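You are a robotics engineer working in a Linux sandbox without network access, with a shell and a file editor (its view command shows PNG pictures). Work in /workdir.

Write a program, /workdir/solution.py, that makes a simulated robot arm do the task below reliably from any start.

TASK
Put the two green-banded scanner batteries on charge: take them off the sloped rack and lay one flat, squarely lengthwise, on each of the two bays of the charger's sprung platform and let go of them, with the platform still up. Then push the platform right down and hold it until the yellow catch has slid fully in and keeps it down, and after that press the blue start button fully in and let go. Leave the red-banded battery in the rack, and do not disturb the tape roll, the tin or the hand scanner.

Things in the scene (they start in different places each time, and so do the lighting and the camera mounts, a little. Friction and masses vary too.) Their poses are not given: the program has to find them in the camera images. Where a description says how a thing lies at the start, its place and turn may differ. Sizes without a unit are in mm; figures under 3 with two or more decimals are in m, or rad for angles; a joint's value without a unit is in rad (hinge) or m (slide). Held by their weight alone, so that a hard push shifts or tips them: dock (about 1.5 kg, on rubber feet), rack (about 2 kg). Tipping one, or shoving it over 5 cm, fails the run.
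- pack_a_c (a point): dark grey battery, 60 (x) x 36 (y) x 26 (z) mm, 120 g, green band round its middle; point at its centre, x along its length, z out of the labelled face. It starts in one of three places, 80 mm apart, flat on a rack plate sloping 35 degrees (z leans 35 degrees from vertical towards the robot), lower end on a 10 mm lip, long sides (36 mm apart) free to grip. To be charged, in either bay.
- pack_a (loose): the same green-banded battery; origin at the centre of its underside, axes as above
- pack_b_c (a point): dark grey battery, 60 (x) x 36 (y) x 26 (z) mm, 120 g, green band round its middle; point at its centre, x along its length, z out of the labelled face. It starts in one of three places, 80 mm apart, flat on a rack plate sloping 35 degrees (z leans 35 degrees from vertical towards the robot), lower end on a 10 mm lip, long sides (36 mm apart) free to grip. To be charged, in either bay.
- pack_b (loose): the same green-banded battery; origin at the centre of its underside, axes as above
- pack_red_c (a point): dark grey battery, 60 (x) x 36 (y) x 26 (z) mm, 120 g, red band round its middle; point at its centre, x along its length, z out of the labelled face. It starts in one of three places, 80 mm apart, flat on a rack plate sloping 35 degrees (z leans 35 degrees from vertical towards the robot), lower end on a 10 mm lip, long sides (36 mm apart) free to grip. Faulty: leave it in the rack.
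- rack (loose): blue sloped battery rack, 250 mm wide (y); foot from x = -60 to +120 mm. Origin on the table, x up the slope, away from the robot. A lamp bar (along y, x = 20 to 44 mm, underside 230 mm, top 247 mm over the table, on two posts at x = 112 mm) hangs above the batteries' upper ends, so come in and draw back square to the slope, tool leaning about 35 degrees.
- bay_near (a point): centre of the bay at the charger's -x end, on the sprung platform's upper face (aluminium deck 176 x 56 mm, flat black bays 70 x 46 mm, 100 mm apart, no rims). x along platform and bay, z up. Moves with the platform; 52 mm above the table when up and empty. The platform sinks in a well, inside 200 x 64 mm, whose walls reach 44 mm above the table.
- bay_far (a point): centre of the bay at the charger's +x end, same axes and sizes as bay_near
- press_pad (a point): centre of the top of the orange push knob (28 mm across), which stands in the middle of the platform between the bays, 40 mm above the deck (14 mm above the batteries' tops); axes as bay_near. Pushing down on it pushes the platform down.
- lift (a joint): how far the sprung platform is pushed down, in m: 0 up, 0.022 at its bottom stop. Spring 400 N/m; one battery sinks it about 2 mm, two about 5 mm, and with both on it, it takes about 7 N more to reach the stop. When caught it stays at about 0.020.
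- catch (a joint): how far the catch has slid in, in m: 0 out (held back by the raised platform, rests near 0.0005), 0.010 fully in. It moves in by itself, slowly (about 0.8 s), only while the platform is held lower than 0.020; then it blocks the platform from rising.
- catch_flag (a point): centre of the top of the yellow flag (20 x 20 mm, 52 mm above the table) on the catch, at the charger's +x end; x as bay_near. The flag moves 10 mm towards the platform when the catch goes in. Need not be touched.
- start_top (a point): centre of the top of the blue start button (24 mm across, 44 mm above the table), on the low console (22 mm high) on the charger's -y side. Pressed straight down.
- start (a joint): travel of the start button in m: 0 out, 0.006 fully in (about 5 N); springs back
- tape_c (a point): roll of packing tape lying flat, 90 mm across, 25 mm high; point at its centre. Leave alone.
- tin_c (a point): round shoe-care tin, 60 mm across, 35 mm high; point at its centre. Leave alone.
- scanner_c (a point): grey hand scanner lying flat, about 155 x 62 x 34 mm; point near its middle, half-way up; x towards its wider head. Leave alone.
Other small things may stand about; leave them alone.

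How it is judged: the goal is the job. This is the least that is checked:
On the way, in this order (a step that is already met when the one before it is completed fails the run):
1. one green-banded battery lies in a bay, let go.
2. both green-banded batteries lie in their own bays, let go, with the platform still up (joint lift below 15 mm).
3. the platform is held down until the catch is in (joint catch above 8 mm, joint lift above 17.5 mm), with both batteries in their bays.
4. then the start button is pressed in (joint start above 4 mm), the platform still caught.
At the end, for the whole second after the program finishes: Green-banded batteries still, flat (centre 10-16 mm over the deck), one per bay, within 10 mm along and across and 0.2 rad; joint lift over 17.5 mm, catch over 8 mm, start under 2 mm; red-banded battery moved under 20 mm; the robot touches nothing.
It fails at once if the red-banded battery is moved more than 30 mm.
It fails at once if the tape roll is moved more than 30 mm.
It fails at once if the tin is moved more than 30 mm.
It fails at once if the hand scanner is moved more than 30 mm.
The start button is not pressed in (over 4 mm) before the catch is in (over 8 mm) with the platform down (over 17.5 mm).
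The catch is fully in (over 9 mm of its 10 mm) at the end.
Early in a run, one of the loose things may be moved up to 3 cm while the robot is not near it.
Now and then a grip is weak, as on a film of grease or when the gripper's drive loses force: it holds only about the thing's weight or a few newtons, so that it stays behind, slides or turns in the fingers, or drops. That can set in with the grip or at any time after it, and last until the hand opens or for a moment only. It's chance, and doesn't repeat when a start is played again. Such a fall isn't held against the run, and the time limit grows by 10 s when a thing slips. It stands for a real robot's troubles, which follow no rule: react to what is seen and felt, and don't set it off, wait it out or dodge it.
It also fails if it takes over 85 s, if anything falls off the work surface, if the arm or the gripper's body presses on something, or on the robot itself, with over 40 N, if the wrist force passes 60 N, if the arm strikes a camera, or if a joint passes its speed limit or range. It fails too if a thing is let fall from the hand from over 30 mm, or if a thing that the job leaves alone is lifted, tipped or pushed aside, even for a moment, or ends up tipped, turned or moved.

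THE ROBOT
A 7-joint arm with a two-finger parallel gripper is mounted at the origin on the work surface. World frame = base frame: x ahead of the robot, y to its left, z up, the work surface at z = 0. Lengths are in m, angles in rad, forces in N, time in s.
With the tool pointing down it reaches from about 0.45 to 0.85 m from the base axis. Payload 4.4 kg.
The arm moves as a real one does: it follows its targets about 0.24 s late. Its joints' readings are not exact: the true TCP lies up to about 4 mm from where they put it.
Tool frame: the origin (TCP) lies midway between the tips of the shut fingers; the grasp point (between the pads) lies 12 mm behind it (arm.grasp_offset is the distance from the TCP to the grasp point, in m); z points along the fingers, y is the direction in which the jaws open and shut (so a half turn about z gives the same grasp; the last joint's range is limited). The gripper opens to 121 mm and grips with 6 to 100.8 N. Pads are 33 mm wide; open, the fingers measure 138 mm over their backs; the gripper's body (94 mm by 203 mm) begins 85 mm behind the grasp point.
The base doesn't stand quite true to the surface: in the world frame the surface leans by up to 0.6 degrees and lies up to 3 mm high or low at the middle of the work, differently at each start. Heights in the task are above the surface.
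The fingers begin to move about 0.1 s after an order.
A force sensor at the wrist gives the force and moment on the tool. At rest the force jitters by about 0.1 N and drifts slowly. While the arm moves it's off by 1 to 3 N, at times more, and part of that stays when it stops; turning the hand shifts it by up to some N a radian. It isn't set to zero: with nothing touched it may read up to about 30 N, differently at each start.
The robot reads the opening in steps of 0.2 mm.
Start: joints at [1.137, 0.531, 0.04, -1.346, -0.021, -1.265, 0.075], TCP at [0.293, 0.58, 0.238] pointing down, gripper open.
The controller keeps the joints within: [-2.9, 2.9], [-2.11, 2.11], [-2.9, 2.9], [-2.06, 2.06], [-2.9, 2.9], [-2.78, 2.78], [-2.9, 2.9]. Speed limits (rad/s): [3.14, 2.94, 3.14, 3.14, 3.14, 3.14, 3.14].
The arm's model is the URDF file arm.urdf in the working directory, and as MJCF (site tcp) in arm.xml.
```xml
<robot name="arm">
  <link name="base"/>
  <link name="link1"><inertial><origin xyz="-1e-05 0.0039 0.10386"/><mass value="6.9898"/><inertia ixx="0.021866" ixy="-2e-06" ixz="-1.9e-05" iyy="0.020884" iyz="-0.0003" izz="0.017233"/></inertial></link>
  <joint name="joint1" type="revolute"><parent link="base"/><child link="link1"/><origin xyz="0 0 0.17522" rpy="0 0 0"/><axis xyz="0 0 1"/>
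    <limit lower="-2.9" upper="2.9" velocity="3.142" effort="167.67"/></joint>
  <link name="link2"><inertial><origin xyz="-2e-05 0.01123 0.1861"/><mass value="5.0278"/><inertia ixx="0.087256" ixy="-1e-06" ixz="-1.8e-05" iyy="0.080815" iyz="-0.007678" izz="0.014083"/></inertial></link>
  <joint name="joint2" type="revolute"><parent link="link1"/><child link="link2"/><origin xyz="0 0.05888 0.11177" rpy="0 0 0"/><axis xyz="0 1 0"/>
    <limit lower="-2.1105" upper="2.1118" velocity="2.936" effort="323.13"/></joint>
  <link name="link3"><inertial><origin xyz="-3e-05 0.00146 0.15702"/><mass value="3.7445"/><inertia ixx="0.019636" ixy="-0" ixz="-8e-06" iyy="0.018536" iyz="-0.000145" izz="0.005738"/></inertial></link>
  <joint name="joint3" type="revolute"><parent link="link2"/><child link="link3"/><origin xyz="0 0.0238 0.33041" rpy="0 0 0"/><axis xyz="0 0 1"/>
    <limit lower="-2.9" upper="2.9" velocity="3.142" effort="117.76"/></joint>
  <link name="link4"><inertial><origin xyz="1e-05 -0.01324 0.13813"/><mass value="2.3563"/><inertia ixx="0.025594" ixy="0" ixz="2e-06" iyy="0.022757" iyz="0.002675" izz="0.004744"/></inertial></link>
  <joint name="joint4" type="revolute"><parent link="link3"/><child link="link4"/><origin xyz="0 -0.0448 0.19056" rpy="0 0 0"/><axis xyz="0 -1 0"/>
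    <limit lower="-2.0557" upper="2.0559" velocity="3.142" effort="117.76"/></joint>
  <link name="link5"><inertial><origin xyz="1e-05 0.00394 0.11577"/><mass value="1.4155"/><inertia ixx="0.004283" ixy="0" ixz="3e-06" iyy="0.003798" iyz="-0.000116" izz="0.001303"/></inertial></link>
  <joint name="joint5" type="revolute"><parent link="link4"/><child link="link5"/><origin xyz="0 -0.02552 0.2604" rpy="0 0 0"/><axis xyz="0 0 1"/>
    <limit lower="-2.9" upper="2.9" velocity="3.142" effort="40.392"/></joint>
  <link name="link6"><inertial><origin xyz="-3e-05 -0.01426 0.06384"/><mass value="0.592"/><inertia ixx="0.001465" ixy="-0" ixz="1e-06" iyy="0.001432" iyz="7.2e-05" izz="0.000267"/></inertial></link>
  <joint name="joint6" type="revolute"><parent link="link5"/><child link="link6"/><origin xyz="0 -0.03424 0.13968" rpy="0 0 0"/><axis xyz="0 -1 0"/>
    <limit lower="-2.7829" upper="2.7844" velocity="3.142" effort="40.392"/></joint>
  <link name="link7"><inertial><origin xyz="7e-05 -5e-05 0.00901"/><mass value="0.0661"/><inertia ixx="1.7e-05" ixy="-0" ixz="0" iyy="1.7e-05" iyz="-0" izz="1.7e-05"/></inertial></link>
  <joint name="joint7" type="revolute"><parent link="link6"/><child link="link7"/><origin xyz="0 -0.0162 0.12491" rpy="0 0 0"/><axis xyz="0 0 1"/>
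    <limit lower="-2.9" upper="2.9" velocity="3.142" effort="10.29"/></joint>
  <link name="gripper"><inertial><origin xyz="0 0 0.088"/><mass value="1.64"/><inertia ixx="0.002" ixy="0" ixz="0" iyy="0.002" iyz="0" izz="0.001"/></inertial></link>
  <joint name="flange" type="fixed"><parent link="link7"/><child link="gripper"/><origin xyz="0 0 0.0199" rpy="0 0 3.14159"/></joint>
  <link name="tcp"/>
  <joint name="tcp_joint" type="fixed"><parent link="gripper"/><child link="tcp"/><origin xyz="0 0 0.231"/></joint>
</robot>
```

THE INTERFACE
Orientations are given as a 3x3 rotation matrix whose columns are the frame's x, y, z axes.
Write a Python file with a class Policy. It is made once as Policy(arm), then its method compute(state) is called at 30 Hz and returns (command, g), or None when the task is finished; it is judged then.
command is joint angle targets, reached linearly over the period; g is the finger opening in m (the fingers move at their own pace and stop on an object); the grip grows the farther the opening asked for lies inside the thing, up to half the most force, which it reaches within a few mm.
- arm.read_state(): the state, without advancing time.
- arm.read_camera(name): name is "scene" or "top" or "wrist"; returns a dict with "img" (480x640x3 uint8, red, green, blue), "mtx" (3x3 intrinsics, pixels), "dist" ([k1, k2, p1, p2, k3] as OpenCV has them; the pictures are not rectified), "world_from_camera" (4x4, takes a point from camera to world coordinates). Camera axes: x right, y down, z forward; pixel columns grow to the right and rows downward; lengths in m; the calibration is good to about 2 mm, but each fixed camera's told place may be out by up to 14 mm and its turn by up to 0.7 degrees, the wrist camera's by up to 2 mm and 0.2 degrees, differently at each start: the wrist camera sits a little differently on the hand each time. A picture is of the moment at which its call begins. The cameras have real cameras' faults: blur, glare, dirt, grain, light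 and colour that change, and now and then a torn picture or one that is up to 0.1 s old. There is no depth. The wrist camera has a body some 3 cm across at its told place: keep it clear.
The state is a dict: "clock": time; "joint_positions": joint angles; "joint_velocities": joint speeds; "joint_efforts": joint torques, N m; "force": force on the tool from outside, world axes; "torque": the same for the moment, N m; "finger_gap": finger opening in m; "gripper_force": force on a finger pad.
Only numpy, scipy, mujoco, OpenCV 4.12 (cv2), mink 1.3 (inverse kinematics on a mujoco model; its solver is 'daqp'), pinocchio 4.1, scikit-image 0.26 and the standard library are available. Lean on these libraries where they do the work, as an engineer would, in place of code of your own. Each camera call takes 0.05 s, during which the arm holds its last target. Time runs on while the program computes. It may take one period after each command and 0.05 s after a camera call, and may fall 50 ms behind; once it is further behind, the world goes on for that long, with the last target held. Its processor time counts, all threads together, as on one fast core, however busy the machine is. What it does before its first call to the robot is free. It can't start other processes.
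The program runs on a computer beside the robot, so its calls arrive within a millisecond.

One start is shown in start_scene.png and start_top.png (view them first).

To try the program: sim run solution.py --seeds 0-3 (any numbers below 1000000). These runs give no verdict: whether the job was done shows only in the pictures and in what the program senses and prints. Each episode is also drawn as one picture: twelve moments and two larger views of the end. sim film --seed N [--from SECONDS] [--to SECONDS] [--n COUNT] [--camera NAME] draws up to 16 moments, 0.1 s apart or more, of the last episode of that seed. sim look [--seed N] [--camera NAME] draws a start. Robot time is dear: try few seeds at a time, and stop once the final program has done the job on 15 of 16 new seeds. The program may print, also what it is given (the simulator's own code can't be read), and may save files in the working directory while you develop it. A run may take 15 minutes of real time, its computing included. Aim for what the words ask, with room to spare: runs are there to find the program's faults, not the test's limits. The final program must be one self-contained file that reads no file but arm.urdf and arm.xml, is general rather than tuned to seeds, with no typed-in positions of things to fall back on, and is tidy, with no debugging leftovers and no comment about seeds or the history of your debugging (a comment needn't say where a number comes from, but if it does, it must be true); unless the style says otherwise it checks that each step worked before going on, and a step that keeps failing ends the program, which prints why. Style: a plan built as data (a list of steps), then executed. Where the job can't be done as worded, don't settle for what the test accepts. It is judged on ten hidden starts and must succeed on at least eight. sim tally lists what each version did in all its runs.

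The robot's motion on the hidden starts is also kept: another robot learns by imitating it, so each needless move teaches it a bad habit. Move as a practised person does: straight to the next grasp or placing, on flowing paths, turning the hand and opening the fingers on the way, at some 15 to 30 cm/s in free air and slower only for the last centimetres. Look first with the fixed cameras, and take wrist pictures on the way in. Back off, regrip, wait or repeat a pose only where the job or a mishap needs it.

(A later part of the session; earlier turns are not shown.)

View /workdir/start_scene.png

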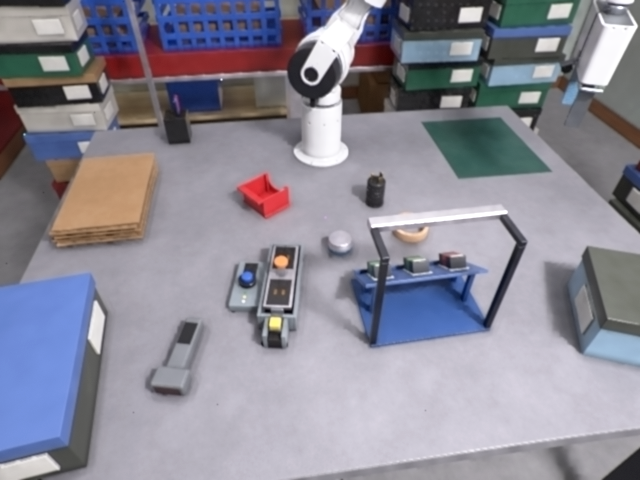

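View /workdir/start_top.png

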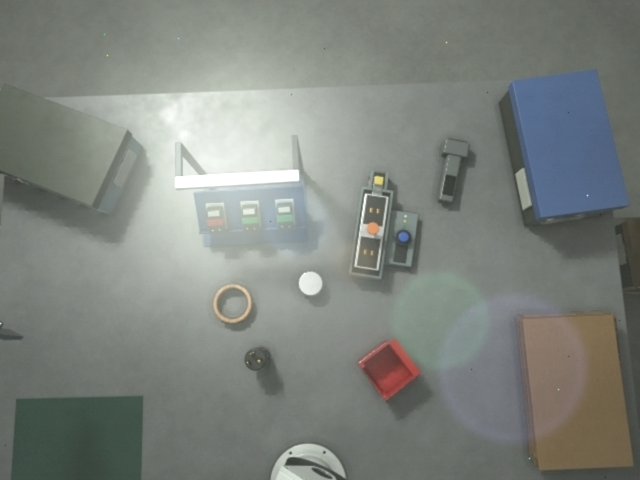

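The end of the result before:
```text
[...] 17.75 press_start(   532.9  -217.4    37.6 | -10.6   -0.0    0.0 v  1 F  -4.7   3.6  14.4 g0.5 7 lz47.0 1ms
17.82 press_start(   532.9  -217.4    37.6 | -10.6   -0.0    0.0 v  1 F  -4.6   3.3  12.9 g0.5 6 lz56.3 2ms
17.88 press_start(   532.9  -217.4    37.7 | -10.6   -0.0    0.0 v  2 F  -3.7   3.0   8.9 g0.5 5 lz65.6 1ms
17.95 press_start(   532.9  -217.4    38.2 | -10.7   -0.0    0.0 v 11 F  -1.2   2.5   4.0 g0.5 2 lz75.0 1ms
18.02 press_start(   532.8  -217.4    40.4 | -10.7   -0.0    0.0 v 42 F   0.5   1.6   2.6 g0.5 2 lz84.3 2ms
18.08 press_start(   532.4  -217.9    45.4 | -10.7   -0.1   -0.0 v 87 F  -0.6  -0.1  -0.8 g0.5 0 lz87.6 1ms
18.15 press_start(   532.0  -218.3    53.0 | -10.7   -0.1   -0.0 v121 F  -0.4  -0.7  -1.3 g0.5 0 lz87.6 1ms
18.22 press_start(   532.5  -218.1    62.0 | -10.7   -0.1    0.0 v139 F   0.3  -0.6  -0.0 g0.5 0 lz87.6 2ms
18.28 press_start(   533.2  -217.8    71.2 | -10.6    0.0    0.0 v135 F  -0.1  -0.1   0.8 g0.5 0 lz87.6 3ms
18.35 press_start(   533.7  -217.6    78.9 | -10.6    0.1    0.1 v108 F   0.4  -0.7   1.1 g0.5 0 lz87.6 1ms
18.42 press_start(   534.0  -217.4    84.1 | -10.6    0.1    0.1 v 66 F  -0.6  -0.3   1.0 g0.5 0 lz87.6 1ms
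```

View /workdir/pics/film_14_2.png

```bash
cd /workdir; python -c "
from an import *
L=read('data/ra_240.pkl');sheet(L,[5.15,5.88,6.63,12.0,12.85,15.2])"
```

View /workdir/m.png

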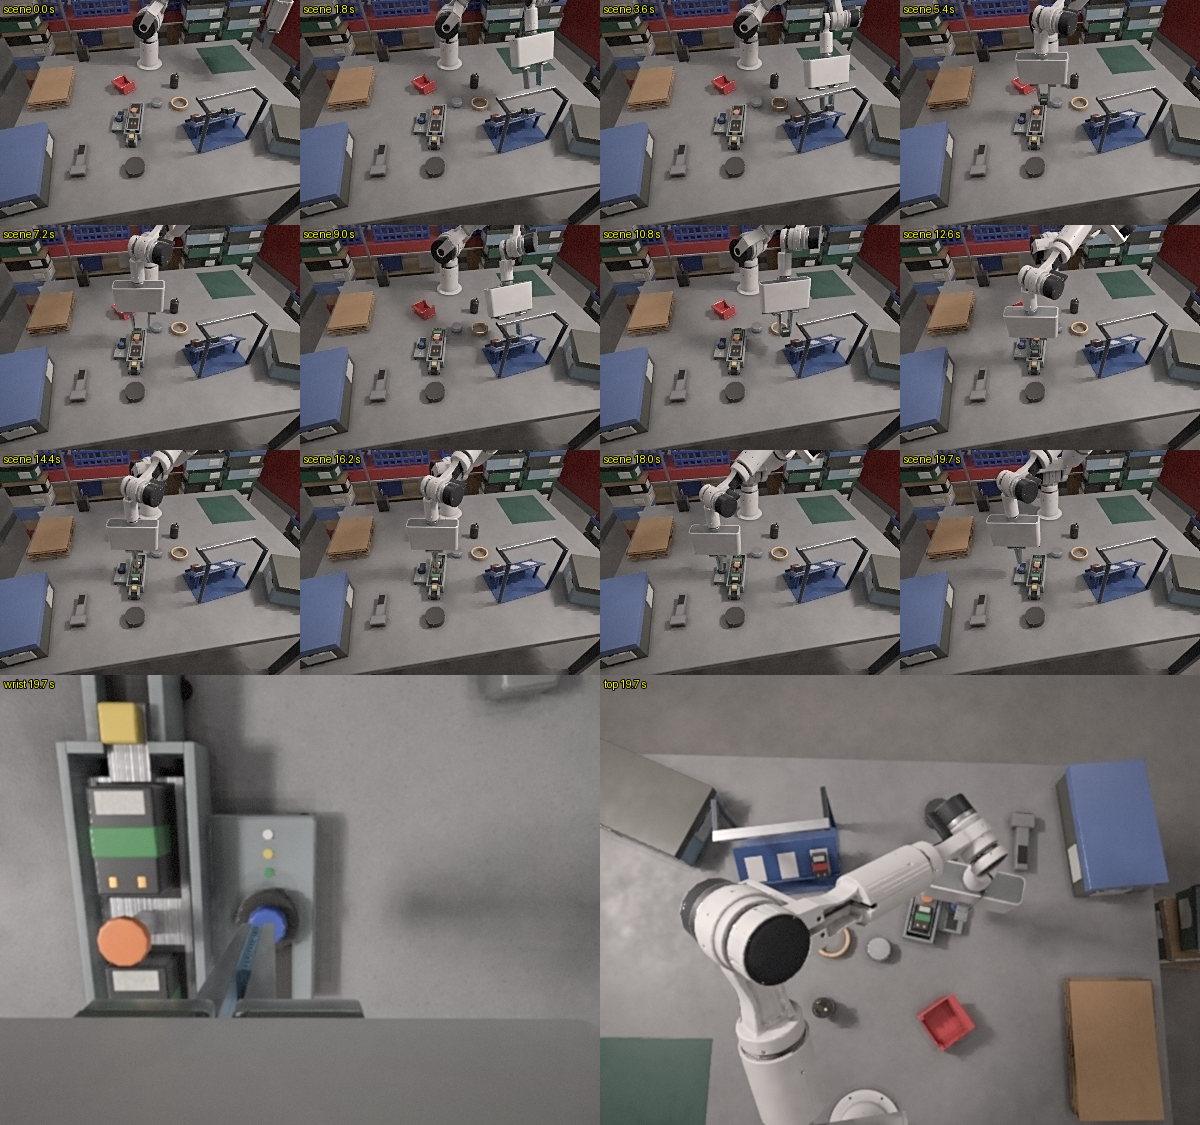

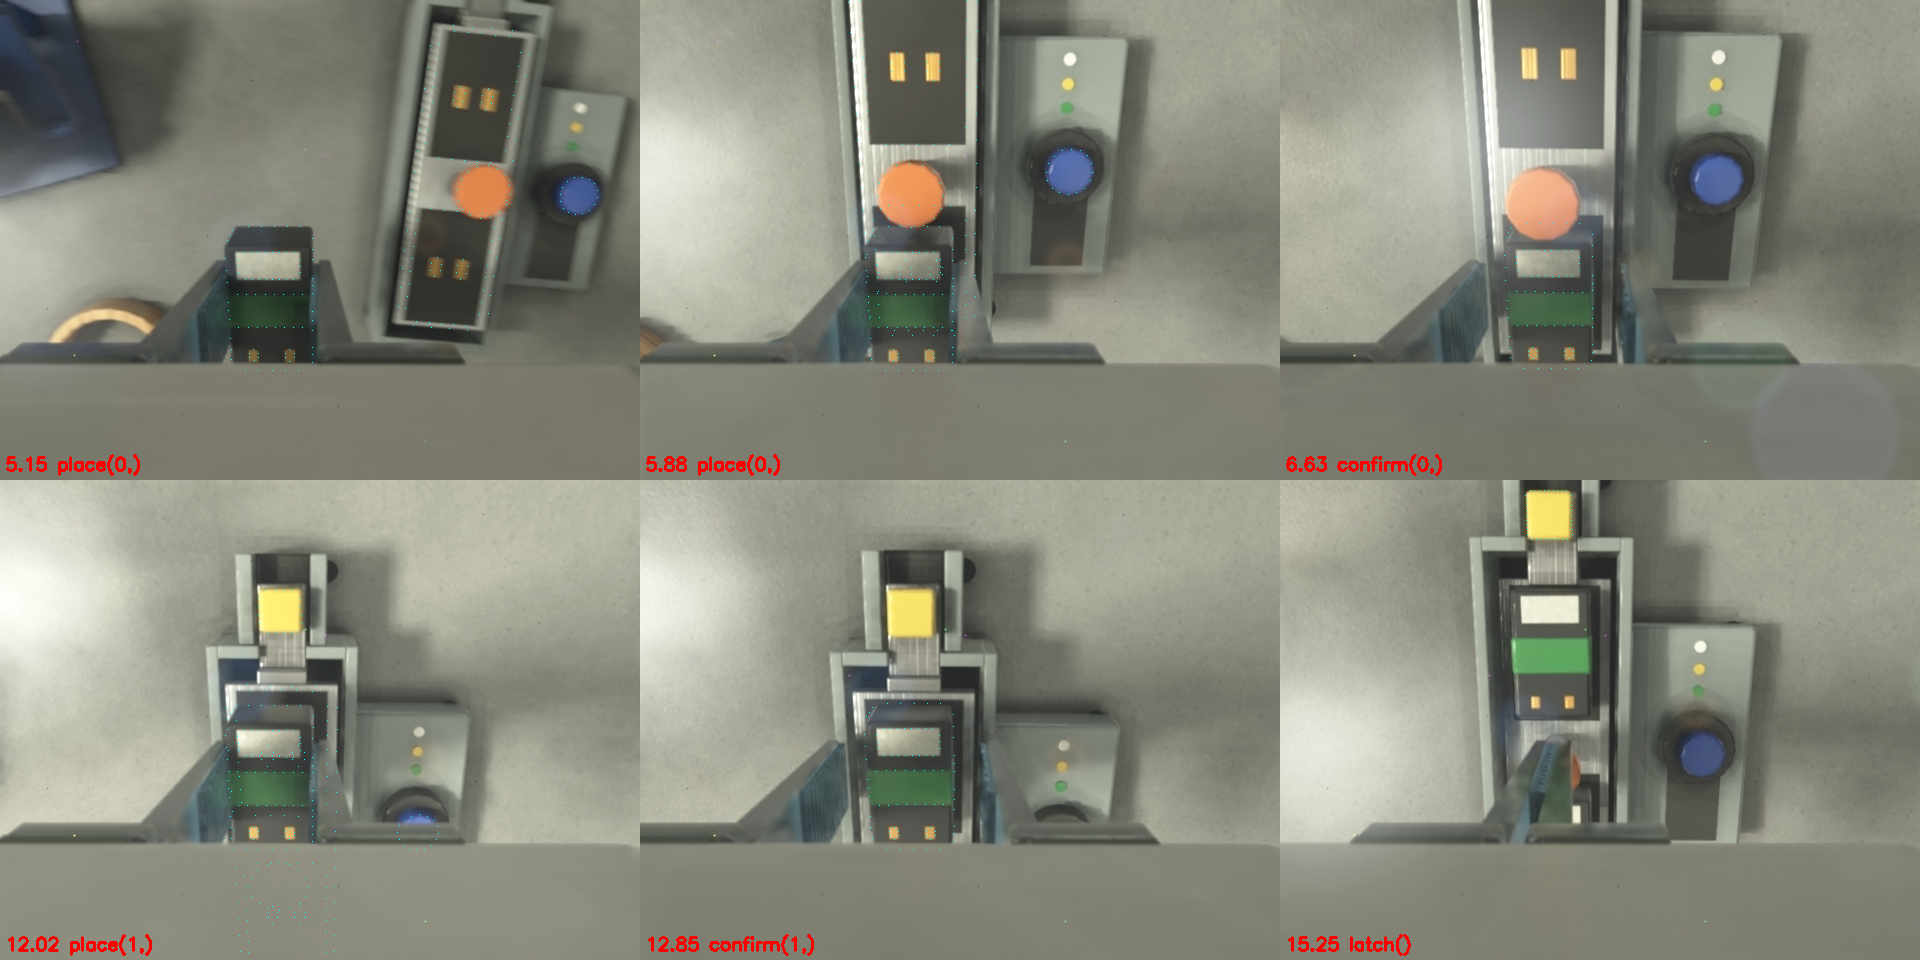

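```bash
cd /workdir; python - <<'E'
s=open('solution.py').read()
def rep(a,b):
    global s
    assert s.count(a)==1,(s.count(a),a); s=s.replace(a,b)
rep('''def half_turn_towards(pack, wanted):
    """The half turn (or none) that brings a pack's axes closest to those of another pose."""
    return max(HALF_TURNS, key=lambda turn: np.sum((pack @ turn)[:3, :3] * wanted[:3, :3]))
''','''def squared_up(pack, wanted):
    """A pack's pose, half turned if that brings its axes closer to those of another pose."""
    return max((pack @ turn for turn in HALF_TURNS),
               key=lambda pose: np.sum(pose[:3, :3] * wanted[:3, :3]))


def bearing(pose):
    """The direction from the robot's base to a pose."""
    return np.arctan2(pose[1, 3], pose[0, 3])


def distance(one, other):
    return np.linalg.norm((one - other)[:3, 3])
''')
rep('''        distance = np.linalg.norm(np.maximum(outside, 0), axis=1) + np.minimum(outside.max(1), 0)
''','''        gaps = np.linalg.norm(np.maximum(outside, 0), axis=1) + np.minimum(outside.max(1), 0)
''')
rep("min(least, distance.min(), lowest)","min(least, gaps.min(), lowest)")
rep('''        self.in_view[4:-4, 4:-4] = 1
''','''        self.in_view[4:-4, 4:-4] = 1
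        self.bands = {}
''')
rep('''        size = self.pixels_across(0.022, near)
        return self.peaks(self.stain(colour, size), size, 6)
''','''        """Pixels that may show a pack's band, sized for a pack near a point."""
        if colour not in self.bands:
            size = self.pixels_across(0.022, near)
            self.bands[colour] = self.peaks(self.stain(colour, size), size, 6)
        return self.bands[colour]
''')
rep('''        return max(fits, key=lambda fit: fit.share ** 2 * fit.support)
''','''        return max(fits, key=lambda fit: fit.merit)
''')
rep('''        return self.share > 0.55 and self.support > 14
''','''        return self.share > 0.55 and self.support > 14

    @property
    def merit(self):
        return self.share ** 2 * self.support
''')
rep('''TRAVEL, APPROACH, CLOSE_IN, CREEP = 0.26, 0.14, 0.06, 0.008   # m/s
TURN_RATE = 0.9                                               # rad/s
''','''TRAVEL, APPROACH, CLOSE_IN, FEEL, CREEP = 0.26, 0.14, 0.06, 0.014, 0.008   # m/s
TURN_RATE = 0.9        # rad/s
''')
rep('''        self.lead = coordinates(hand)
        self.trail''','''        self.target, self.lead = hand, coordinates(hand)
        self.trail''')
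rep('''        return frame(target[:3], *target[3:])
''','''        self.target = frame(target[:3], *target[3:])
        return self.target
''')
rep('''    def step(self, hand, joints, elbow, duration):''','''    def reaches(self, goal, joints):
        """Whether the hand can be moved straight to a goal."""
        for at in np.linspace(coordinates(self.hand(joints)), coordinates(goal), 9)[1:]:
            joints = self.solve(frame(at[:3], *at[3:]), joints, ELBOW_SWING, 3)
        return np.linalg.norm(difference(goal, self.hand(joints)) * (1, 1, 1, 0.3, 0.3, 0.3)) < 0.002

    def step(self, hand, joints, elbow, duration):''')
s=s[:s.index('# ---------------------------------------------------------------- the job')]+'''# ---------------------------------------------------------------- the job

PERIOD = 1 / 30
LOOK_EVERY = 0.2                        # s between wrist pictures
TRIES = 4
MARGINS = (0.013, 0.009, 0.006, 0.004)  # between each open finger and the pack, widest first
SQUEEZE = 0.010                         # the opening asked for lies this far inside the pack
RACK_LEAN = np.radians(30)              # of the hand; the full slope is at the edge of its reach
OVER_BAY = 0.060                        # a carried pack clears the knob at this height over the deck
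KNOB_ROOM = 0.0015                      # packs are laid this much further from the knob than mid-bay
REGRIP_ROOM = 0.012                     # and this much when laid down only to be gripped anew
BAY_TOLERANCE = (0.007, 0.007, 0.008, 0.15, 0.15, 0.13)


class Failed(Exception):
    """A step did not work; the message says why."""


def jaw_axis(grip):
    """Which of a held pack's axes runs from finger to finger."""
    return int(np.abs(grip[1, :3]).argmax())


def tips_from_centre(slant, floor):
    """How far back from a flat pack's centre slanting fingertips must stay to keep off its floor."""
    return (floor - PACK_HALF[2] + 0.014 * abs(np.sin(slant))) / np.cos(slant)


class Policy:
    def __init__(self, arm):
        self.arm = arm
        self.kinematics = Kinematics()
        self.rack = self.charger = self.red = None
        self.packs = []          # beliefs about the green packs; pack i goes to bay i
        self.seated = set()      # the packs that have been laid on the platform
        self.grip = None         # belief about the held pack's pose in the hand frame
        self.forces = deque(maxlen=8)
        self.joints = None
        self.program = self.execute(PLAN)

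    # ------------------------------------------------------------ running the plan

    def compute(self, state):
        self.sense(state)
        self.forces.append(self.force)
        if self.joints is None:
            self.joints = np.array(state["joint_positions"])
            self.opening = state["finger_gap"]
            self.path = Path(self.hand)
            self.first_elbow, self.swing = self.joints[2], 0.0
            self.commanded_at = self.looked_at = self.clock - PERIOD
        try:
            next(self.program)
        except StopIteration:
            return None
        now = self.arm.read_state()["clock"]
        duration = float(np.clip(now - self.commanded_at, PERIOD, 0.09))
        self.commanded_at = now
        self.swing = min(1.0, self.swing + duration / 1.6)
        elbow = np.interp(np.cos(np.pi * self.swing), (-1, 1), (ELBOW_SWING, self.first_elbow))
        self.joints = self.kinematics.step(self.path.advance(duration), self.joints, elbow, duration)
        return self.joints, self.opening

    def sense(self, state):
        self.clock, self.gap = state["clock"], state["finger_gap"]
        self.force, self.pad_force = np.array(state["force"]), state["gripper_force"]
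        self.hand = self.kinematics.hand(np.array(state["joint_positions"]))

    def execute(self, plan):
        queue, failures = deque(plan), Counter()
        while queue:
            step = queue.popleft()
            try:
                yield from step.action(self, *step.arguments)
            except Failed as reason:
                failures[step.name] += 1
                print(f"{self.clock:.1f} s: '{step.name}' failed: {reason}")
                if failures[step.name] >= TRIES:
                    print(f"Giving up: '{step.name}' has failed {TRIES} times.")
                    return
                queue.extendleft(reversed([*step.remedy, step]))
                yield
        print(f"Done after {self.clock:.1f} s.")

    # ------------------------------------------------------------ moving

    def until(self, done, patience=np.inf, watch=()):
        """Let time pass, calling the watchers, until done(). Says whether that came in time."""
        deadline = self.clock + patience
        while not done():
            if self.clock > deadline:
                return False
            for watcher in watch:
                watcher()
            yield
        return True

    def pause(self, seconds):
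        yield from self.until(lambda: False, seconds)

    def go(self, legs, watch=()):
        """Run a route. Returns before the hand is at its end, so that the next flows on from it."""
        self.path.follow(legs)
        yield from self.until(lambda: self.path.arrived, watch=watch)

    def settle(self, within, watch=()):
        """Wait for the hand to come to the end of its route."""
        if not (yield from self.until(lambda: distance(self.hand, self.path.head) < within, 1.5, watch)):
            self.path.stop_at(self.hand)
            raise Failed("the hand did not get where it was sent")

    def draw_back(self, length, watch=()):
        goal = backed(self.path.head, length)
        yield from self.go([Leg(lambda: goal, APPROACH)], watch)

    def obstacles(self, but=None):
        packs = [self.red] + [pack for i, pack in enumerate(self.packs) if i != but]
        return np.vstack([place_points(self.rack, RACK_CLOUD),
                          place_points(self.charger.pose, CHARGER_CLOUD)]
                         + [place_points(pack.pose, PACK_CLOUD) for pack in packs])

    def route(self, goal, but=None):
        """Legs to a goal: straight, or bowed just enough to keep clear of the rack and charger."""
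        boxes = [BODY_BOX, CAMERA_BOX, *finger_boxes(self.opening)] + [LOAD_BOX] * bool(self.grip)
        cloud = self.obstacles(but)
        start, end = self.path.lead, coordinates(goal())

        def room(bow, share):
            at = start + share * (end - start)
            return clearance(frame(at[:3] + bow * (1 - abs(2 * share - 1)), *at[3:]), boxes, cloud)

        wanted = min(0.03, 0.8 * room(0, 0), 0.8 * room(0, 1))
        away = 0.6 * UP - 0.8 * self.rack[:3, 0]
        rooms = []
        for size in np.arange(0, 0.13, 0.02):
            rooms.append((min(room(size * away, share) for share in np.linspace(0.1, 0.9, 9)), size))
            if rooms[-1][0] >= wanted:
                break
        size = max(rooms)[1]
        middle = (start + end) / 2
        via = frame(middle[:3] + size * away, *middle[3:])
        return [Leg(lambda: via, TRAVEL)] * bool(size) + [Leg(goal, TRAVEL)]

    def bump_guard(self, limit):
        """A watcher that stops the hand when the wrist force departs from its present value."""
        base = np.mean(self.forces, axis=0)

        def guard():
            if np.linalg.norm(self.force - base) > limit:
                self.path.stop_at(self.hand)
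                raise Failed("the hand met something")
        return guard

    def grip_guard(self, index):
        """A watcher that keeps track of the held pack and stops the hand if the fingers lose it."""
        def guard():
            self.packs[index].pose = self.hand @ self.grip.pose
            if self.gap < self.opening + SQUEEZE / 2:
                self.grip = None
                self.path.stop_at(self.path.target)
                raise Failed("the pack slipped out of the fingers")
        return guard

    def push(self, surface, travel, force):
        """Push the shut fingers down on a sprung thing until it is felt at its stop."""
        stop = raised(surface, -travel)
        yield from self.go([Leg(lambda: raised(surface, 0.012), APPROACH)])
        base = np.mean(self.forces, axis=0)
        self.path.follow([Leg(lambda: raised(stop, 0.007), CLOSE_IN),
                          Leg(lambda: raised(stop, 0.001), FEEL),
                          Leg(lambda: raised(stop, -0.008), CREEP)])
        felt = yield from self.until(lambda: (self.force - base)[2] > force, 3.0)
        self.path.stop_at(self.hand)
        if not felt or self.hand[2, 3] > stop[2, 3] + 0.006:
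            yield from self.draw_back(travel + 0.02)
            raise Failed("it stopped too high" if felt else "no stop was felt")

    def open_round(self, index, grasp, width):
        """Open the fingers for a pack as wide as its neighbours allow."""
        cloud = self.obstacles(index)
        rooms = [min(0.004, clearance(grasp, finger_boxes(width + 2 * margin), cloud))
                 for margin in MARGINS]
        self.opening = width + 2 * MARGINS[int(np.argmax(np.array(rooms) > max(rooms) - 0.001))]

    # ------------------------------------------------------------ looking

    def picture(self, name="wrist"):
        self.sense(self.arm.read_state())
        picture = Picture(self.arm.read_camera(name))
        self.looked_at = self.clock
        if name == "wrist":
            for box in PALM_BOX, *finger_boxes(self.gap):
                picture.hide(place_points(self.hand, box_points(*box)))
        return picture

    def looker(self, *uses, when=lambda: True):
        """A watcher that takes a wrist picture now and then and hands it to each of the uses."""
        def look():
            if self.clock - self.looked_at > LOOK_EVERY - PERIOD / 2 and when():
                picture = self.picture()
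                for use in uses:
                    use(picture)
        return look

    def see_pack(self, picture, pack, colour=GREEN):
        """Fit a pack at rest, starting from the band nearest to where it is expected."""
        guesses = [picture.on_band(pack.pose[None], spot)[0]
                   for spot in picture.band_spots(colour, pack.pose[:3, 3])]
        upright_axis = int(np.abs(pack.pose[2, :3]).argmax())
        freedom = np.roll(LYING.reshape(2, 3), upright_axis - 2, axis=1).ravel()
        for guess in sorted(guesses, key=lambda pose: distance(pose, pack.pose))[:2]:
            if distance(guess, pack.pose) < 0.05:
                fit = picture.fit(PACK_EDGES[colour], guess, freedom)
                if fit.good:
                    pack.add(fit.pose)
                    return True
        return False

    def in_rack(self, pack):
        middle = self.rack @ SLOTS[1]
        error = np.abs(difference(middle, squared_up(pack, middle)))
        return np.all(error < (0.04, 0.13, 0.02, 0.25, 0.25, 0.5))

    def see_rack(self, picture):
        """Fit the packs in the rack. The red one can't be mistaken, so it places the rest."""
        racked = [pack for pack in self.packs if self.in_rack(pack.pose)]
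        before = self.red.pose
        if racked and self.see_pack(picture, self.red, RED):
            shift = (self.red.pose - before)[:3, 3]
            self.rack = shifted(self.rack, shift)
            for pack in racked:
                if not pack.sightings:
                    pack.pose = shifted(pack.pose, shift)
        for pack in racked:
            self.see_pack(picture, pack)

    def see_grip(self, picture):
        """Fit the held pack, which may have slid or turned in the fingers."""
        edges = PACK_EDGES[GREEN]
        freedom = IN_FINGERS if jaw_axis(self.grip.pose) == 1 else IN_FINGERS[[1, 0, 2, 4, 3, 5]]
        fit = picture.fit(edges, self.hand @ self.grip.pose, freedom, (7, 4, 3))
        if fit.share < 0.75:
            other = picture.best_fit(edges, self.hand @ SLIPS @ self.grip.pose, freedom, 2)
            fit = other if other.merit > 1.2 * fit.merit else fit
        if fit.good:
            self.grip.add(np.linalg.inv(self.hand) @ fit.pose)
        picture.hide(place_points(self.hand @ self.grip.pose, PACK_CORNERS))

    def see_charger(self, picture):
        for index in self.seated:
            picture.hide(place_points(self.packs[index].pose, PACK_CORNERS))
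        edges, guess = CHARGER_EDGES[len(self.seated)], self.charger.pose
        fit = picture.fit(edges, guess, STANDING)
        if fit.share < 0.65:
            other = picture.best_fit(edges, guess @ CHARGER_SHIFTS, STANDING, 2)
            fit = other if other.merit > fit.merit else fit
        if fit.good and fit.support > 25:
            self.charger.add(fit.pose)

    def see_stray(self, picture, index):
        """Look for a green pack, lying any way up, that is not the other one."""
        other, near = self.packs[1 - index].pose, self.packs[index].pose[:3, 3]
        fits = []
        for spot in picture.band_spots(GREEN, near * (1, 1, 0.5))[:3]:
            if np.linalg.norm(spot - picture.project(backed(other, 0.01)[:3, 3])) > \\
                    picture.pixels_across(0.022, other[:3, 3]):
                fits.append(picture.best_fit(PACK_EDGES[GREEN], picture.on_band(FALLEN, spot), FREE, 6))
        fits = [fit for fit in fits if fit.good and distance(fit.pose, other) > 0.024]
        if fits:
            self.packs[index] = Belief(self.rested(max(fits, key=lambda fit: fit.merit).pose, picture.eye))
        return bool(fits)

    def rested(self, pack, eye):
        """A pack seen about level and about on the table, set exactly so along the line of sight."""
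        axis = int(np.abs(pack[2, :3]).argmax())
        up = pack[:3, axis] * np.sign(pack[2, axis])
        height = self.charger.pose[2, 3] + PACK_HALF[axis]
        if up[2] < np.cos(0.15) or pack[2, 3] > height + 0.010:
            return pack
        level = nudge(np.r_[0, 0, 0, np.cross(up, UP)]) @ pack
        level[:3, 3] = eye + (pack[:3, 3] - eye) * (height - eye[2]) / (pack[2, 3] - eye[2])
        return level

    def go_to_see(self, point):
        """Bring the wrist camera over a point, leaning as far as the lamp bar makes necessary."""
        cloud, yaw = self.obstacles(), np.arctan2(point[1], point[0])
        views = [backed(frame(point, yaw, lean), 0.15) for lean in np.radians((0, 15, 25, 35))]
        view = max(views, key=lambda hand: min(0.03, clearance(hand, [BODY_BOX, CAMERA_BOX], cloud)))
        if self.path.lead[2] < KNOB_HEIGHT + 0.01:
            yield from self.draw_back(0.05)
        yield from self.go(self.route(lambda: view))
        yield from self.until(lambda: distance(self.hand, view) < 0.002, 1.0)

    # ------------------------------------------------------------ choosing hand poses

    def bay(self, index, load, room=0.0):
        """The pose of a pack lying in a bay, with so many packs on the platform."""
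        x = BAY_X[index] + np.sign(BAY_X[index]) * room
        return self.charger.pose @ frame((x, 0, DECK_HEIGHT - load * SINK_PER_PACK + PACK_HALF[2]))

    def lies_in_bay(self, index):
        bay = self.bay(index, len(self.seated | {index}))
        return np.all(np.abs(difference(bay, squared_up(self.packs[index].pose, bay))) < BAY_TOLERANCE)

    def layings(self, index, grip):
        """Ways to lay a held pack flat in its bay, as (cost, room from the knob, turn in the bay),
        best first. Laid crosswise, or held by its ends, it will have to be gripped anew."""
        ways = []
        for quarters, roll in itertools.product(range(4), (0, np.pi)):
            turn = frame(yaw=quarters * np.pi / 2, roll=roll)
            hand = self.bay(index, 1) @ turn @ np.linalg.inv(grip)
            swing = abs(coordinates(hand)[3] - bearing(hand))
            final = quarters % 2 == 0 and jaw_axis(grip) == 1
            if hand[2, 2] > np.cos(np.radians(62)) and swing < 2.2:
                cost = np.arccos(min(hand[2, 2], 1.0)) + 0.2 * swing + 2 * (not final)
                ways.append((cost, KNOB_ROOM if final else REGRIP_ROOM, turn))
        return sorted(ways, key=lambda way: way[0])

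    def can_take(self, hand, cloud):
        return (clearance(hand, [BODY_BOX, CAMERA_BOX], cloud) > 0.008
                and self.kinematics.reaches(hand, self.joints))

    def grasp_in_rack(self, index):
        """The hand's pose for a pack in the rack, and the way back from it: square to the slope."""
        pack = squared_up(self.packs[index].pose, self.rack @ SLOTS[1])
        slant = RACK_LEAN - SLOPE
        return backed(pack, tips_from_centre(slant, 0.006)) @ frame(pitch=slant), pack[:3, 2]

    def grasp_elsewhere(self, index):
        """The same for a pack that has fallen: the easiest grasp from which it can be laid flat."""
        pack, cloud = self.packs[index].pose, self.obstacles(index)
        options = []
        for axis, sign, lean in itertools.product((1, 0), (1, -1), np.radians(np.arange(-45, 46, 15))):
            jaws = sign * pack[:3, axis]
            yaw, roll = np.arctan2(-jaws[0], jaws[1]), np.arcsin(np.clip(jaws[2], -1, 1))
            if abs(roll) > 0.8 or abs(yaw - bearing(pack)) > 2.2:
                continue
            hand = frame(pack[:3, 3], yaw, 0, np.clip(roll, -0.4, 0.4)) @ frame(pitch=lean)
            slant = np.arccos(min(1.0, abs(hand[:3, 2] @ pack[:3, 2])))
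            hand = backed(hand, tips_from_centre(min(slant, 0.9), 0.008))
            ways = self.layings(index, self.gripped(hand, pack))
            if ways:
                fingers = finger_boxes(2 * (PACK_HALF[axis] + MARGINS[-1]))
                pinch = max(0.0, 0.003 - clearance(hand, fingers, cloud))
                cost = ways[0][0] + 0.5 * abs(lean) + 0.3 * abs(yaw - self.path.lead[3]) + 500 * pinch
                options.append((cost, hand))
        for _, hand in sorted(options, key=lambda option: option[0]):
            if self.can_take(hand, cloud) and self.can_take(backed(hand, 0.06), cloud):
                return hand, hand[:3, 2]
        raise Failed("the pack lies where the hand can't get at it")

    @staticmethod
    def gripped(hand, pack):
        """A pack's pose in the hand once the fingers have centred and squared it."""
        grip = np.linalg.inv(hand) @ pack
        jaws = grip[:3, jaw_axis(grip)]
        squaring = Rotation.align_vectors([(0, np.sign(jaws[1]), 0)], [jaws])[0]
        grip[:3, :3] = squaring.as_matrix() @ grip[:3, :3]
        grip[1, 3] = 0.0
        return grip

    # ------------------------------------------------------------ the steps

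    def survey(self):
        """Find the rack and the charger with the fixed cameras."""
        centre, yaws = np.array([0.6, 0.0, 0.0]), np.radians(np.arange(-75, 76, 1.5))
        rack = charger = (None, None, 0.0)
        for name in ("top", "top", "scene"):
            picture = self.picture(name)
            rack = max(rack, picture.spot(RACK_MARKS, centre, 0.5, yaws), key=lambda f: f[2])
            charger = max(charger, picture.spot(CHARGER_MARKS, centre, 0.5, yaws), key=lambda f: f[2])
            if min(rack[2], charger[2]) > 0.04:
                break
        if min(rack[2], charger[2]) < 0.015:
            yield from self.pause(0.5)
            raise Failed("the rack and the charger were not both seen")
        self.rack, red_slot, _ = rack
        self.charger = Belief(charger[0])
        self.packs = [Belief(self.rack @ slot) for slot in SLOTS]
        self.red = self.packs.pop(red_slot)

    def pick(self, index):
        """Come in square to the pack, looking on the way, grip it and draw it out."""
        if self.grip or index in self.seated:
            return
        pack = self.packs[index]
        pack.sightings.clear()
        racked = self.in_rack(pack.pose)
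        grasp, way_back = self.grasp_in_rack(index) if racked else self.grasp_elsewhere(index)
        on_pack, way_back = np.linalg.inv(pack.pose) @ grasp, way_back @ pack.pose[:3, :3]
        width = 2 * PACK_HALF[jaw_axis(np.linalg.inv(on_pack))]

        def over(length):
            return lambda: shifted(pack.pose @ on_pack, pack.pose[:3, :3] @ way_back * length)

        look = self.looker(self.see_rack if racked else lambda picture: self.see_pack(picture, pack),
                           when=lambda: distance(self.hand, grasp) < 0.25)
        self.opening = width + 2 * MARGINS[0]
        off_line = np.abs(difference(grasp, self.path.head))
        if np.any(off_line > (0.012, 0.006, 0.09, 0.15, 0.15, 0.15)):
            if distance(self.path.head, grasp) < 0.04:
                yield from self.draw_back(0.05)
            yield from self.go(self.route(over(0.085), index), [look])
        if not (yield from self.until(lambda: pack.sightings, 1.2, [look])):
            raise Failed("the pack is not where it was expected")
        guard = self.bump_guard(12.0)
        if distance(self.path.head, over(0.0)()) > 0.015:
            yield from self.go([Leg(over(0.015), APPROACH)], [look, guard])
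        self.open_round(index, over(0.0)(), width)
        yield from self.go([Leg(over(0.0), CLOSE_IN)], [guard])
        yield from self.settle(0.003, [guard])
        self.opening = width - SQUEEZE
        yield from self.until(lambda: self.pad_force > 20, 0.9)
        if self.pad_force < 20 or abs(self.gap - width) > 0.004:
            raise Failed(f"poor grip: {self.pad_force:.0f} N at {1000 * self.gap:.0f} mm")
        self.grip = Belief(self.gripped(self.hand, pack.pose))
        clear = over(0.055)()
        yield from self.go([Leg(lambda: clear, APPROACH)], [self.grip_guard(index)])

    def place(self, index):
        """Carry the held pack to its bay, lay it down, let go and draw back."""
        if index in self.seated:
            return
        grip, load, cloud = self.grip, len(self.seated) + 1, self.obstacles(index)
        as_planned = grip.pose

        def over(height):
            return lambda: raised(self.bay(index, load, room), height) @ turn @ np.linalg.inv(grip.pose)

        def turn_guard():
            if abs(np.linalg.norm(difference(as_planned, grip.pose)[3:])) > 0.35:
                raise Failed("the pack has turned in the fingers")

        def wrist_pictures_help():
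            return 0.02 < distance(self.hand, over(0.0)()) < 0.22

        for _, room, turn in self.layings(index, grip.pose):
            if self.can_take(over(0.0)(), cloud):
                break
        else:
            raise Failed("the hand can't lay the pack flat as it holds it")
        watch = [self.grip_guard(index), turn_guard,
                 self.looker(self.see_grip, self.see_charger, when=wrist_pictures_help)]
        self.charger.sightings.clear()
        if distance(self.path.head, over(0.0)()) < OVER_BAY:
            clear = raised(self.path.head, 0.04)
            yield from self.go([Leg(lambda: clear, APPROACH)], watch)
        yield from self.go(self.route(over(OVER_BAY + load * SINK_PER_PACK), index), watch)
        if not (yield from self.until(lambda: self.charger.sightings, 1.2, watch)):
            raise Failed("the charger was not seen")
        watch.append(self.bump_guard(10.0))
        yield from self.go([Leg(over(0.015), APPROACH), Leg(over(-0.001), CLOSE_IN)], watch)
        yield from self.settle(0.0015, watch)

        pack = self.packs[index] = Belief(self.hand @ grip.pose)
        self.grip = None
        self.seated.add(index)
        width = self.gap
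        self.open_round(index, self.hand, width)
        yield from self.until(lambda: self.gap > width + 0.005, 1.0)
        yield from self.draw_back(0.052, [self.looker(lambda picture: self.see_pack(picture, pack))])

    def confirm(self, index):
        """Check that a pack has been seen lying square in its bay."""
        pack = self.packs[index]
        look = self.looker(lambda picture: self.see_pack(picture, pack))
        if not pack.sightings:
            yield from self.go_to_see(self.bay(index, 1)[:3, 3])
            yield from self.until(lambda: pack.sightings, 0.7, [look])
        if not (pack.sightings and self.lies_in_bay(index)):
            self.seated.discard(index)
            raise Failed("the pack does not lie square in its bay")

    def find(self, index):
        """After a mishap, find a pack that is not in the hand: from here, from above where it
        was last, or from above where the fixed cameras see green."""
        if self.grip:
            return
        last = self.packs[index].pose[:3, 3]
        for other in self.seated:
            self.packs[other].sightings.clear()
        self.opening = max(self.opening + SQUEEZE + 2 * MARGINS[1], self.gap) if self.opening < self.gap + 0.001 \\
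            and self.opening < 0.055 and False else max(self.opening, 2 * (PACK_HALF[1] + MARGINS[0]), self.gap + 0.01 * (self.pad_force > 1))
        yield from self.pause(0.5)

        def places():
            yield None
            yield last if self.in_rack(self.packs[index].pose) else last * (1, 1, 0) + 0.03 * UP
            for name in ("top", "scene"):
                picture = self.picture(name)
                points = [picture.at_height(spot, 0.04) for spot in picture.band_spots(GREEN, last)]
                other = self.packs[1 - index].pose[:3, 3]
                yield from [point for point in points if np.linalg.norm(point - last) < 0.35
                            and np.linalg.norm(picture.project(point) - picture.project(other)) > 15][:1]

        for point in places():
            if point is not None:
                yield from self.go_to_see(point)
            if self.see_stray(self.picture(), index):
                if self.lies_in_bay(index):
                    self.seated.add(index)
                return
        raise Failed("the pack is nowhere to be seen")

    def latch(self):
        """Push the platform to its stop and hold it until the catch is seen to have slid in."""
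        sunk = len(self.seated) * SINK_PER_PACK
        knob = self.charger.pose @ frame((0, 0, KNOB_HEIGHT - sunk))
        slid = [-np.inf, 0.0]

        def see_flag(picture):
            fit = picture.best_fit(FLAG_EDGES, self.charger.pose @ FLAG_SHIFTS, SLIDING, 1)
            if fit.good:
                slid.append(-difference(self.charger.pose, fit.pose)[0])

        def caught():
            return slid[-1] > 0.75 * CATCH_TRAVEL and abs(slid[-1] - slid[-2]) < 0.0005

        self.opening = 0.0
        yield from self.go([Leg(lambda: raised(knob, 0.018), TRAVEL)])
        yield from self.push(knob, LIFT_AT_STOP - sunk, 12.0)
        held = yield from self.until(caught, 2.5, [self.looker(see_flag)])
        yield from self.draw_back(0.02 if held else 0.035)
        if not held:
            raise Failed("the catch was not seen to slide in")

    def press_start(self):
        """Press the start button to its stop, let go and draw back."""
        button = self.charger.pose @ frame(BUTTON)
        yield from self.go([Leg(lambda: raised(button, 0.04), TRAVEL)])
        yield from self.push(button, BUTTON_TRAVEL, 9.0)
        yield from self.pause(0.1)
        yield from self.draw_back(0.05)
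        yield from self.until(lambda: distance(self.hand, self.path.head) < 0.002, 1.0)


# ---------------------------------------------------------------- the plan

class Step(NamedTuple):
    name: str
    action: Callable
    arguments: tuple = ()
    remedy: tuple = ()   # the steps to take before this one is tried again


def steps_for(index, bay):
    find = Step(f"find the pack for the {bay} bay", Policy.find, (index,))
    pick = Step(f"pick the pack for the {bay} bay", Policy.pick, (index,), (find,))
    place = Step(f"lay the pack in the {bay} bay", Policy.place, (index,), (find, pick))
    confirm = Step(f"check the {bay} bay", Policy.confirm, (index,), (find, pick, place))
    return pick, place, confirm


PICK_NEAR, PLACE_NEAR, CHECK_NEAR = steps_for(0, "near")
PICK_FAR, PLACE_FAR, CHECK_FAR = steps_for(1, "far")

PLAN = [
    Step("find the rack and the charger", Policy.survey),
    PICK_NEAR, PLACE_NEAR, CHECK_NEAR,
    PICK_FAR, PLACE_FAR, CHECK_FAR,
    CHECK_NEAR,   # needs no motion unless a mishap since may have knocked that pack
    Step("latch the platform", Policy.latch),
    Step("press start", Policy.press_start),
]
'''
a=s.index("        self.opening = max(self.opening + SQUEEZE + 2"); b=s.index("        yield from self.pause(0.5)\n\n        def places")
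s=s[:a]+"        self.opening = max(self.opening, 2 * (PACK_HALF[1] + MARGINS[1]), self.gap + 2 * MARGINS[-1])\n"+s[b:]
a=s.index("SLIPPED_GRIPS = "); b=s.index("# ---------------------------------------------------------------- motion")
s=s[:a]+'''
# Sets of poses to search through.
CHARGER_SHIFTS = np.array([frame((x, y, 0)) for x, y in
                           itertools.product(np.arange(-0.048, 0.049, 0.006), repeat=2)])
FLAG_SHIFTS = np.array([frame((-x, 0, 0)) for x in np.linspace(0, CATCH_TRAVEL, 6)])
SLIPS = np.array([frame((x, 0, z), pitch=pitch)
                  for x in np.arange(-0.020, 0.021, 0.005)
                  for z in (-0.016, -0.008, 0.0)
                  for pitch in np.radians(np.arange(-45, 46, 15))])
FALLEN = np.array([frame((0, 0, height), yaw, pitch, roll)
                   for height in (0.02, 0.07)
                   for yaw in np.radians(np.arange(0, 360, 12))
                   for pitch, roll in np.radians(
                       [(0, 0), (0, 90), (0, 180), (0, 270), (90, 0), (-90, 0), (35, 0), (-35, 0),
                        (35, 90), (35, 180), (35, 270), (0, 35), (0, -35), (0, 145), (0, 215)])])


'''+s[b:]
s=s.replace("LIFT_CAUGHT = 0.020\n","").replace("abs(np.linalg.norm(difference(as_planned, grip.pose)[3:]))","np.linalg.norm(difference(as_planned, grip.pose)[3:])")
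open('solution.py','w').write(s)
E
./dev.sh b 3-8
```

```text
seed 3: ran (19.43 s)
  peaks (forces smoothed over 0.04 s; joint_speed as a share of its limit): {'wrist_N': 17.97, 'joint_speed': 0.29}
  printed:
    data/rb_2924.pkl
    Done after 18.1 s.
    0.0:survey() 0.0:pick(0,) 3.9:place(0,) 7.03:confirm(0,) 7.03:pick(1,) 10.13:place(1,) 13.0:confirm(1,) 13.0:confirm(0,) 13.0:latch() 15.57:press_start()
seed 4: ran (27.95 s, 0.12 s of it while the program computed)
  peaks (forces smoothed over 0.04 s; joint_speed as a share of its limit): {'wrist_N': 20.86, 'joint_speed': 0.43}
  printed:
    data/rb_7276.pkl
    10.3 s: 'lay the pack in the far bay' failed: the pack slipped out of the fingers
    15.7 s: 'check the far bay' failed: the pack does not lie square in its bay
    Done after 26.6 s.
    0.0:survey() 0.0:pick(0,) 3.73:place(0,) 7.18:confirm(0,) 7.18:pick(1,) 10.27:place(1,) 10.33:find(1,) 10.87:pick(1,) 12.83:place(1,) 15.67:confirm(1,) 15.7:find(1,) 16.23:pick(1,) 18.47:place(1,) 20.6:confirm(1,) 20.6:confirm(0,) 21.75:latch() 24.32:press_start()
seed 5: ran (18.42 s)
  peaks (forces smoothed over 0.04 s; joint_speed as a share of its limit): {'wrist_N': 23.59, 'joint_speed': 0.31}
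  printed:
    data/rb_1427.pkl
    Done after 17.1 s.
    0.0:survey() 0.0:pick(0,) 3.57:place(0,) 6.73:confirm(0,) 6.73:pick(1,) 9.63:place(1,) 12.23:confirm(1,) 12.23:confirm(0,) 12.23:latch() 14.72:press_start()
seed 6: ran (18.7 s)
  peaks (forces smoothed over 0.04 s; joint_speed as a share of its limit): {'wrist_N': 21.85, 'joint_speed': 0.32}
  printed:
    data/rb_3246.pkl
    Done after 17.4 s.
    0.0:survey() 0.0:pick(0,) 3.6:place(0,) 6.77:confirm(0,) 6.77:pick(1,) 9.87:place(1,) 12.4:confirm(1,) 12.4:confirm(0,) 12.4:latch() 14.87:press_start()
seed 7: ran (18.83 s)
  peaks (forces smoothed over 0.04 s; joint_speed as a share of its limit): {'wrist_N': 23.91, 'joint_speed': 0.48}
  printed:
    data/rb_1733.pkl
    Done after 17.5 s.
    0.0:survey() 0.0:pick(0,) 3.2:place(0,) 6.33:confirm(0,) 6.33:pick(1,) 9.53:place(1,) 12.53:confirm(1,) 12.53:confirm(0,) 12.53:latch() 14.97:press_start()
seed 8: ran (18.87 s)
  peaks (forces smoothed over 0.04 s; joint_speed as a share of its limit): {'wrist_N': 27.47, 'joint_speed': 0.38}
  printed:
    data/rb_123.pkl
    Done after 17.6 s.
    0.0:survey() 0.0:pick(0,) 3.83:place(0,) 6.57:confirm(0,) 6.57:pick(1,) 9.53:place(1,) 12.4:confirm(1,) 12.4:confirm(0,) 12.4:latch() 14.97:press_start()
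seed 3 drawn, picture: /workdir/pics/film_20_3.png
seed 4 drawn, picture: /workdir/pics/film_20_4.png
seed 5 drawn, picture: /workdir/pics/film_20_5.png
seed 6 drawn, picture: /workdir/pics/film_20_6.png
seed 7 drawn, picture: /workdir/pics/film_20_7.png
seed 8 drawn, picture: /workdir/pics/film_20_8.png
6 run
```

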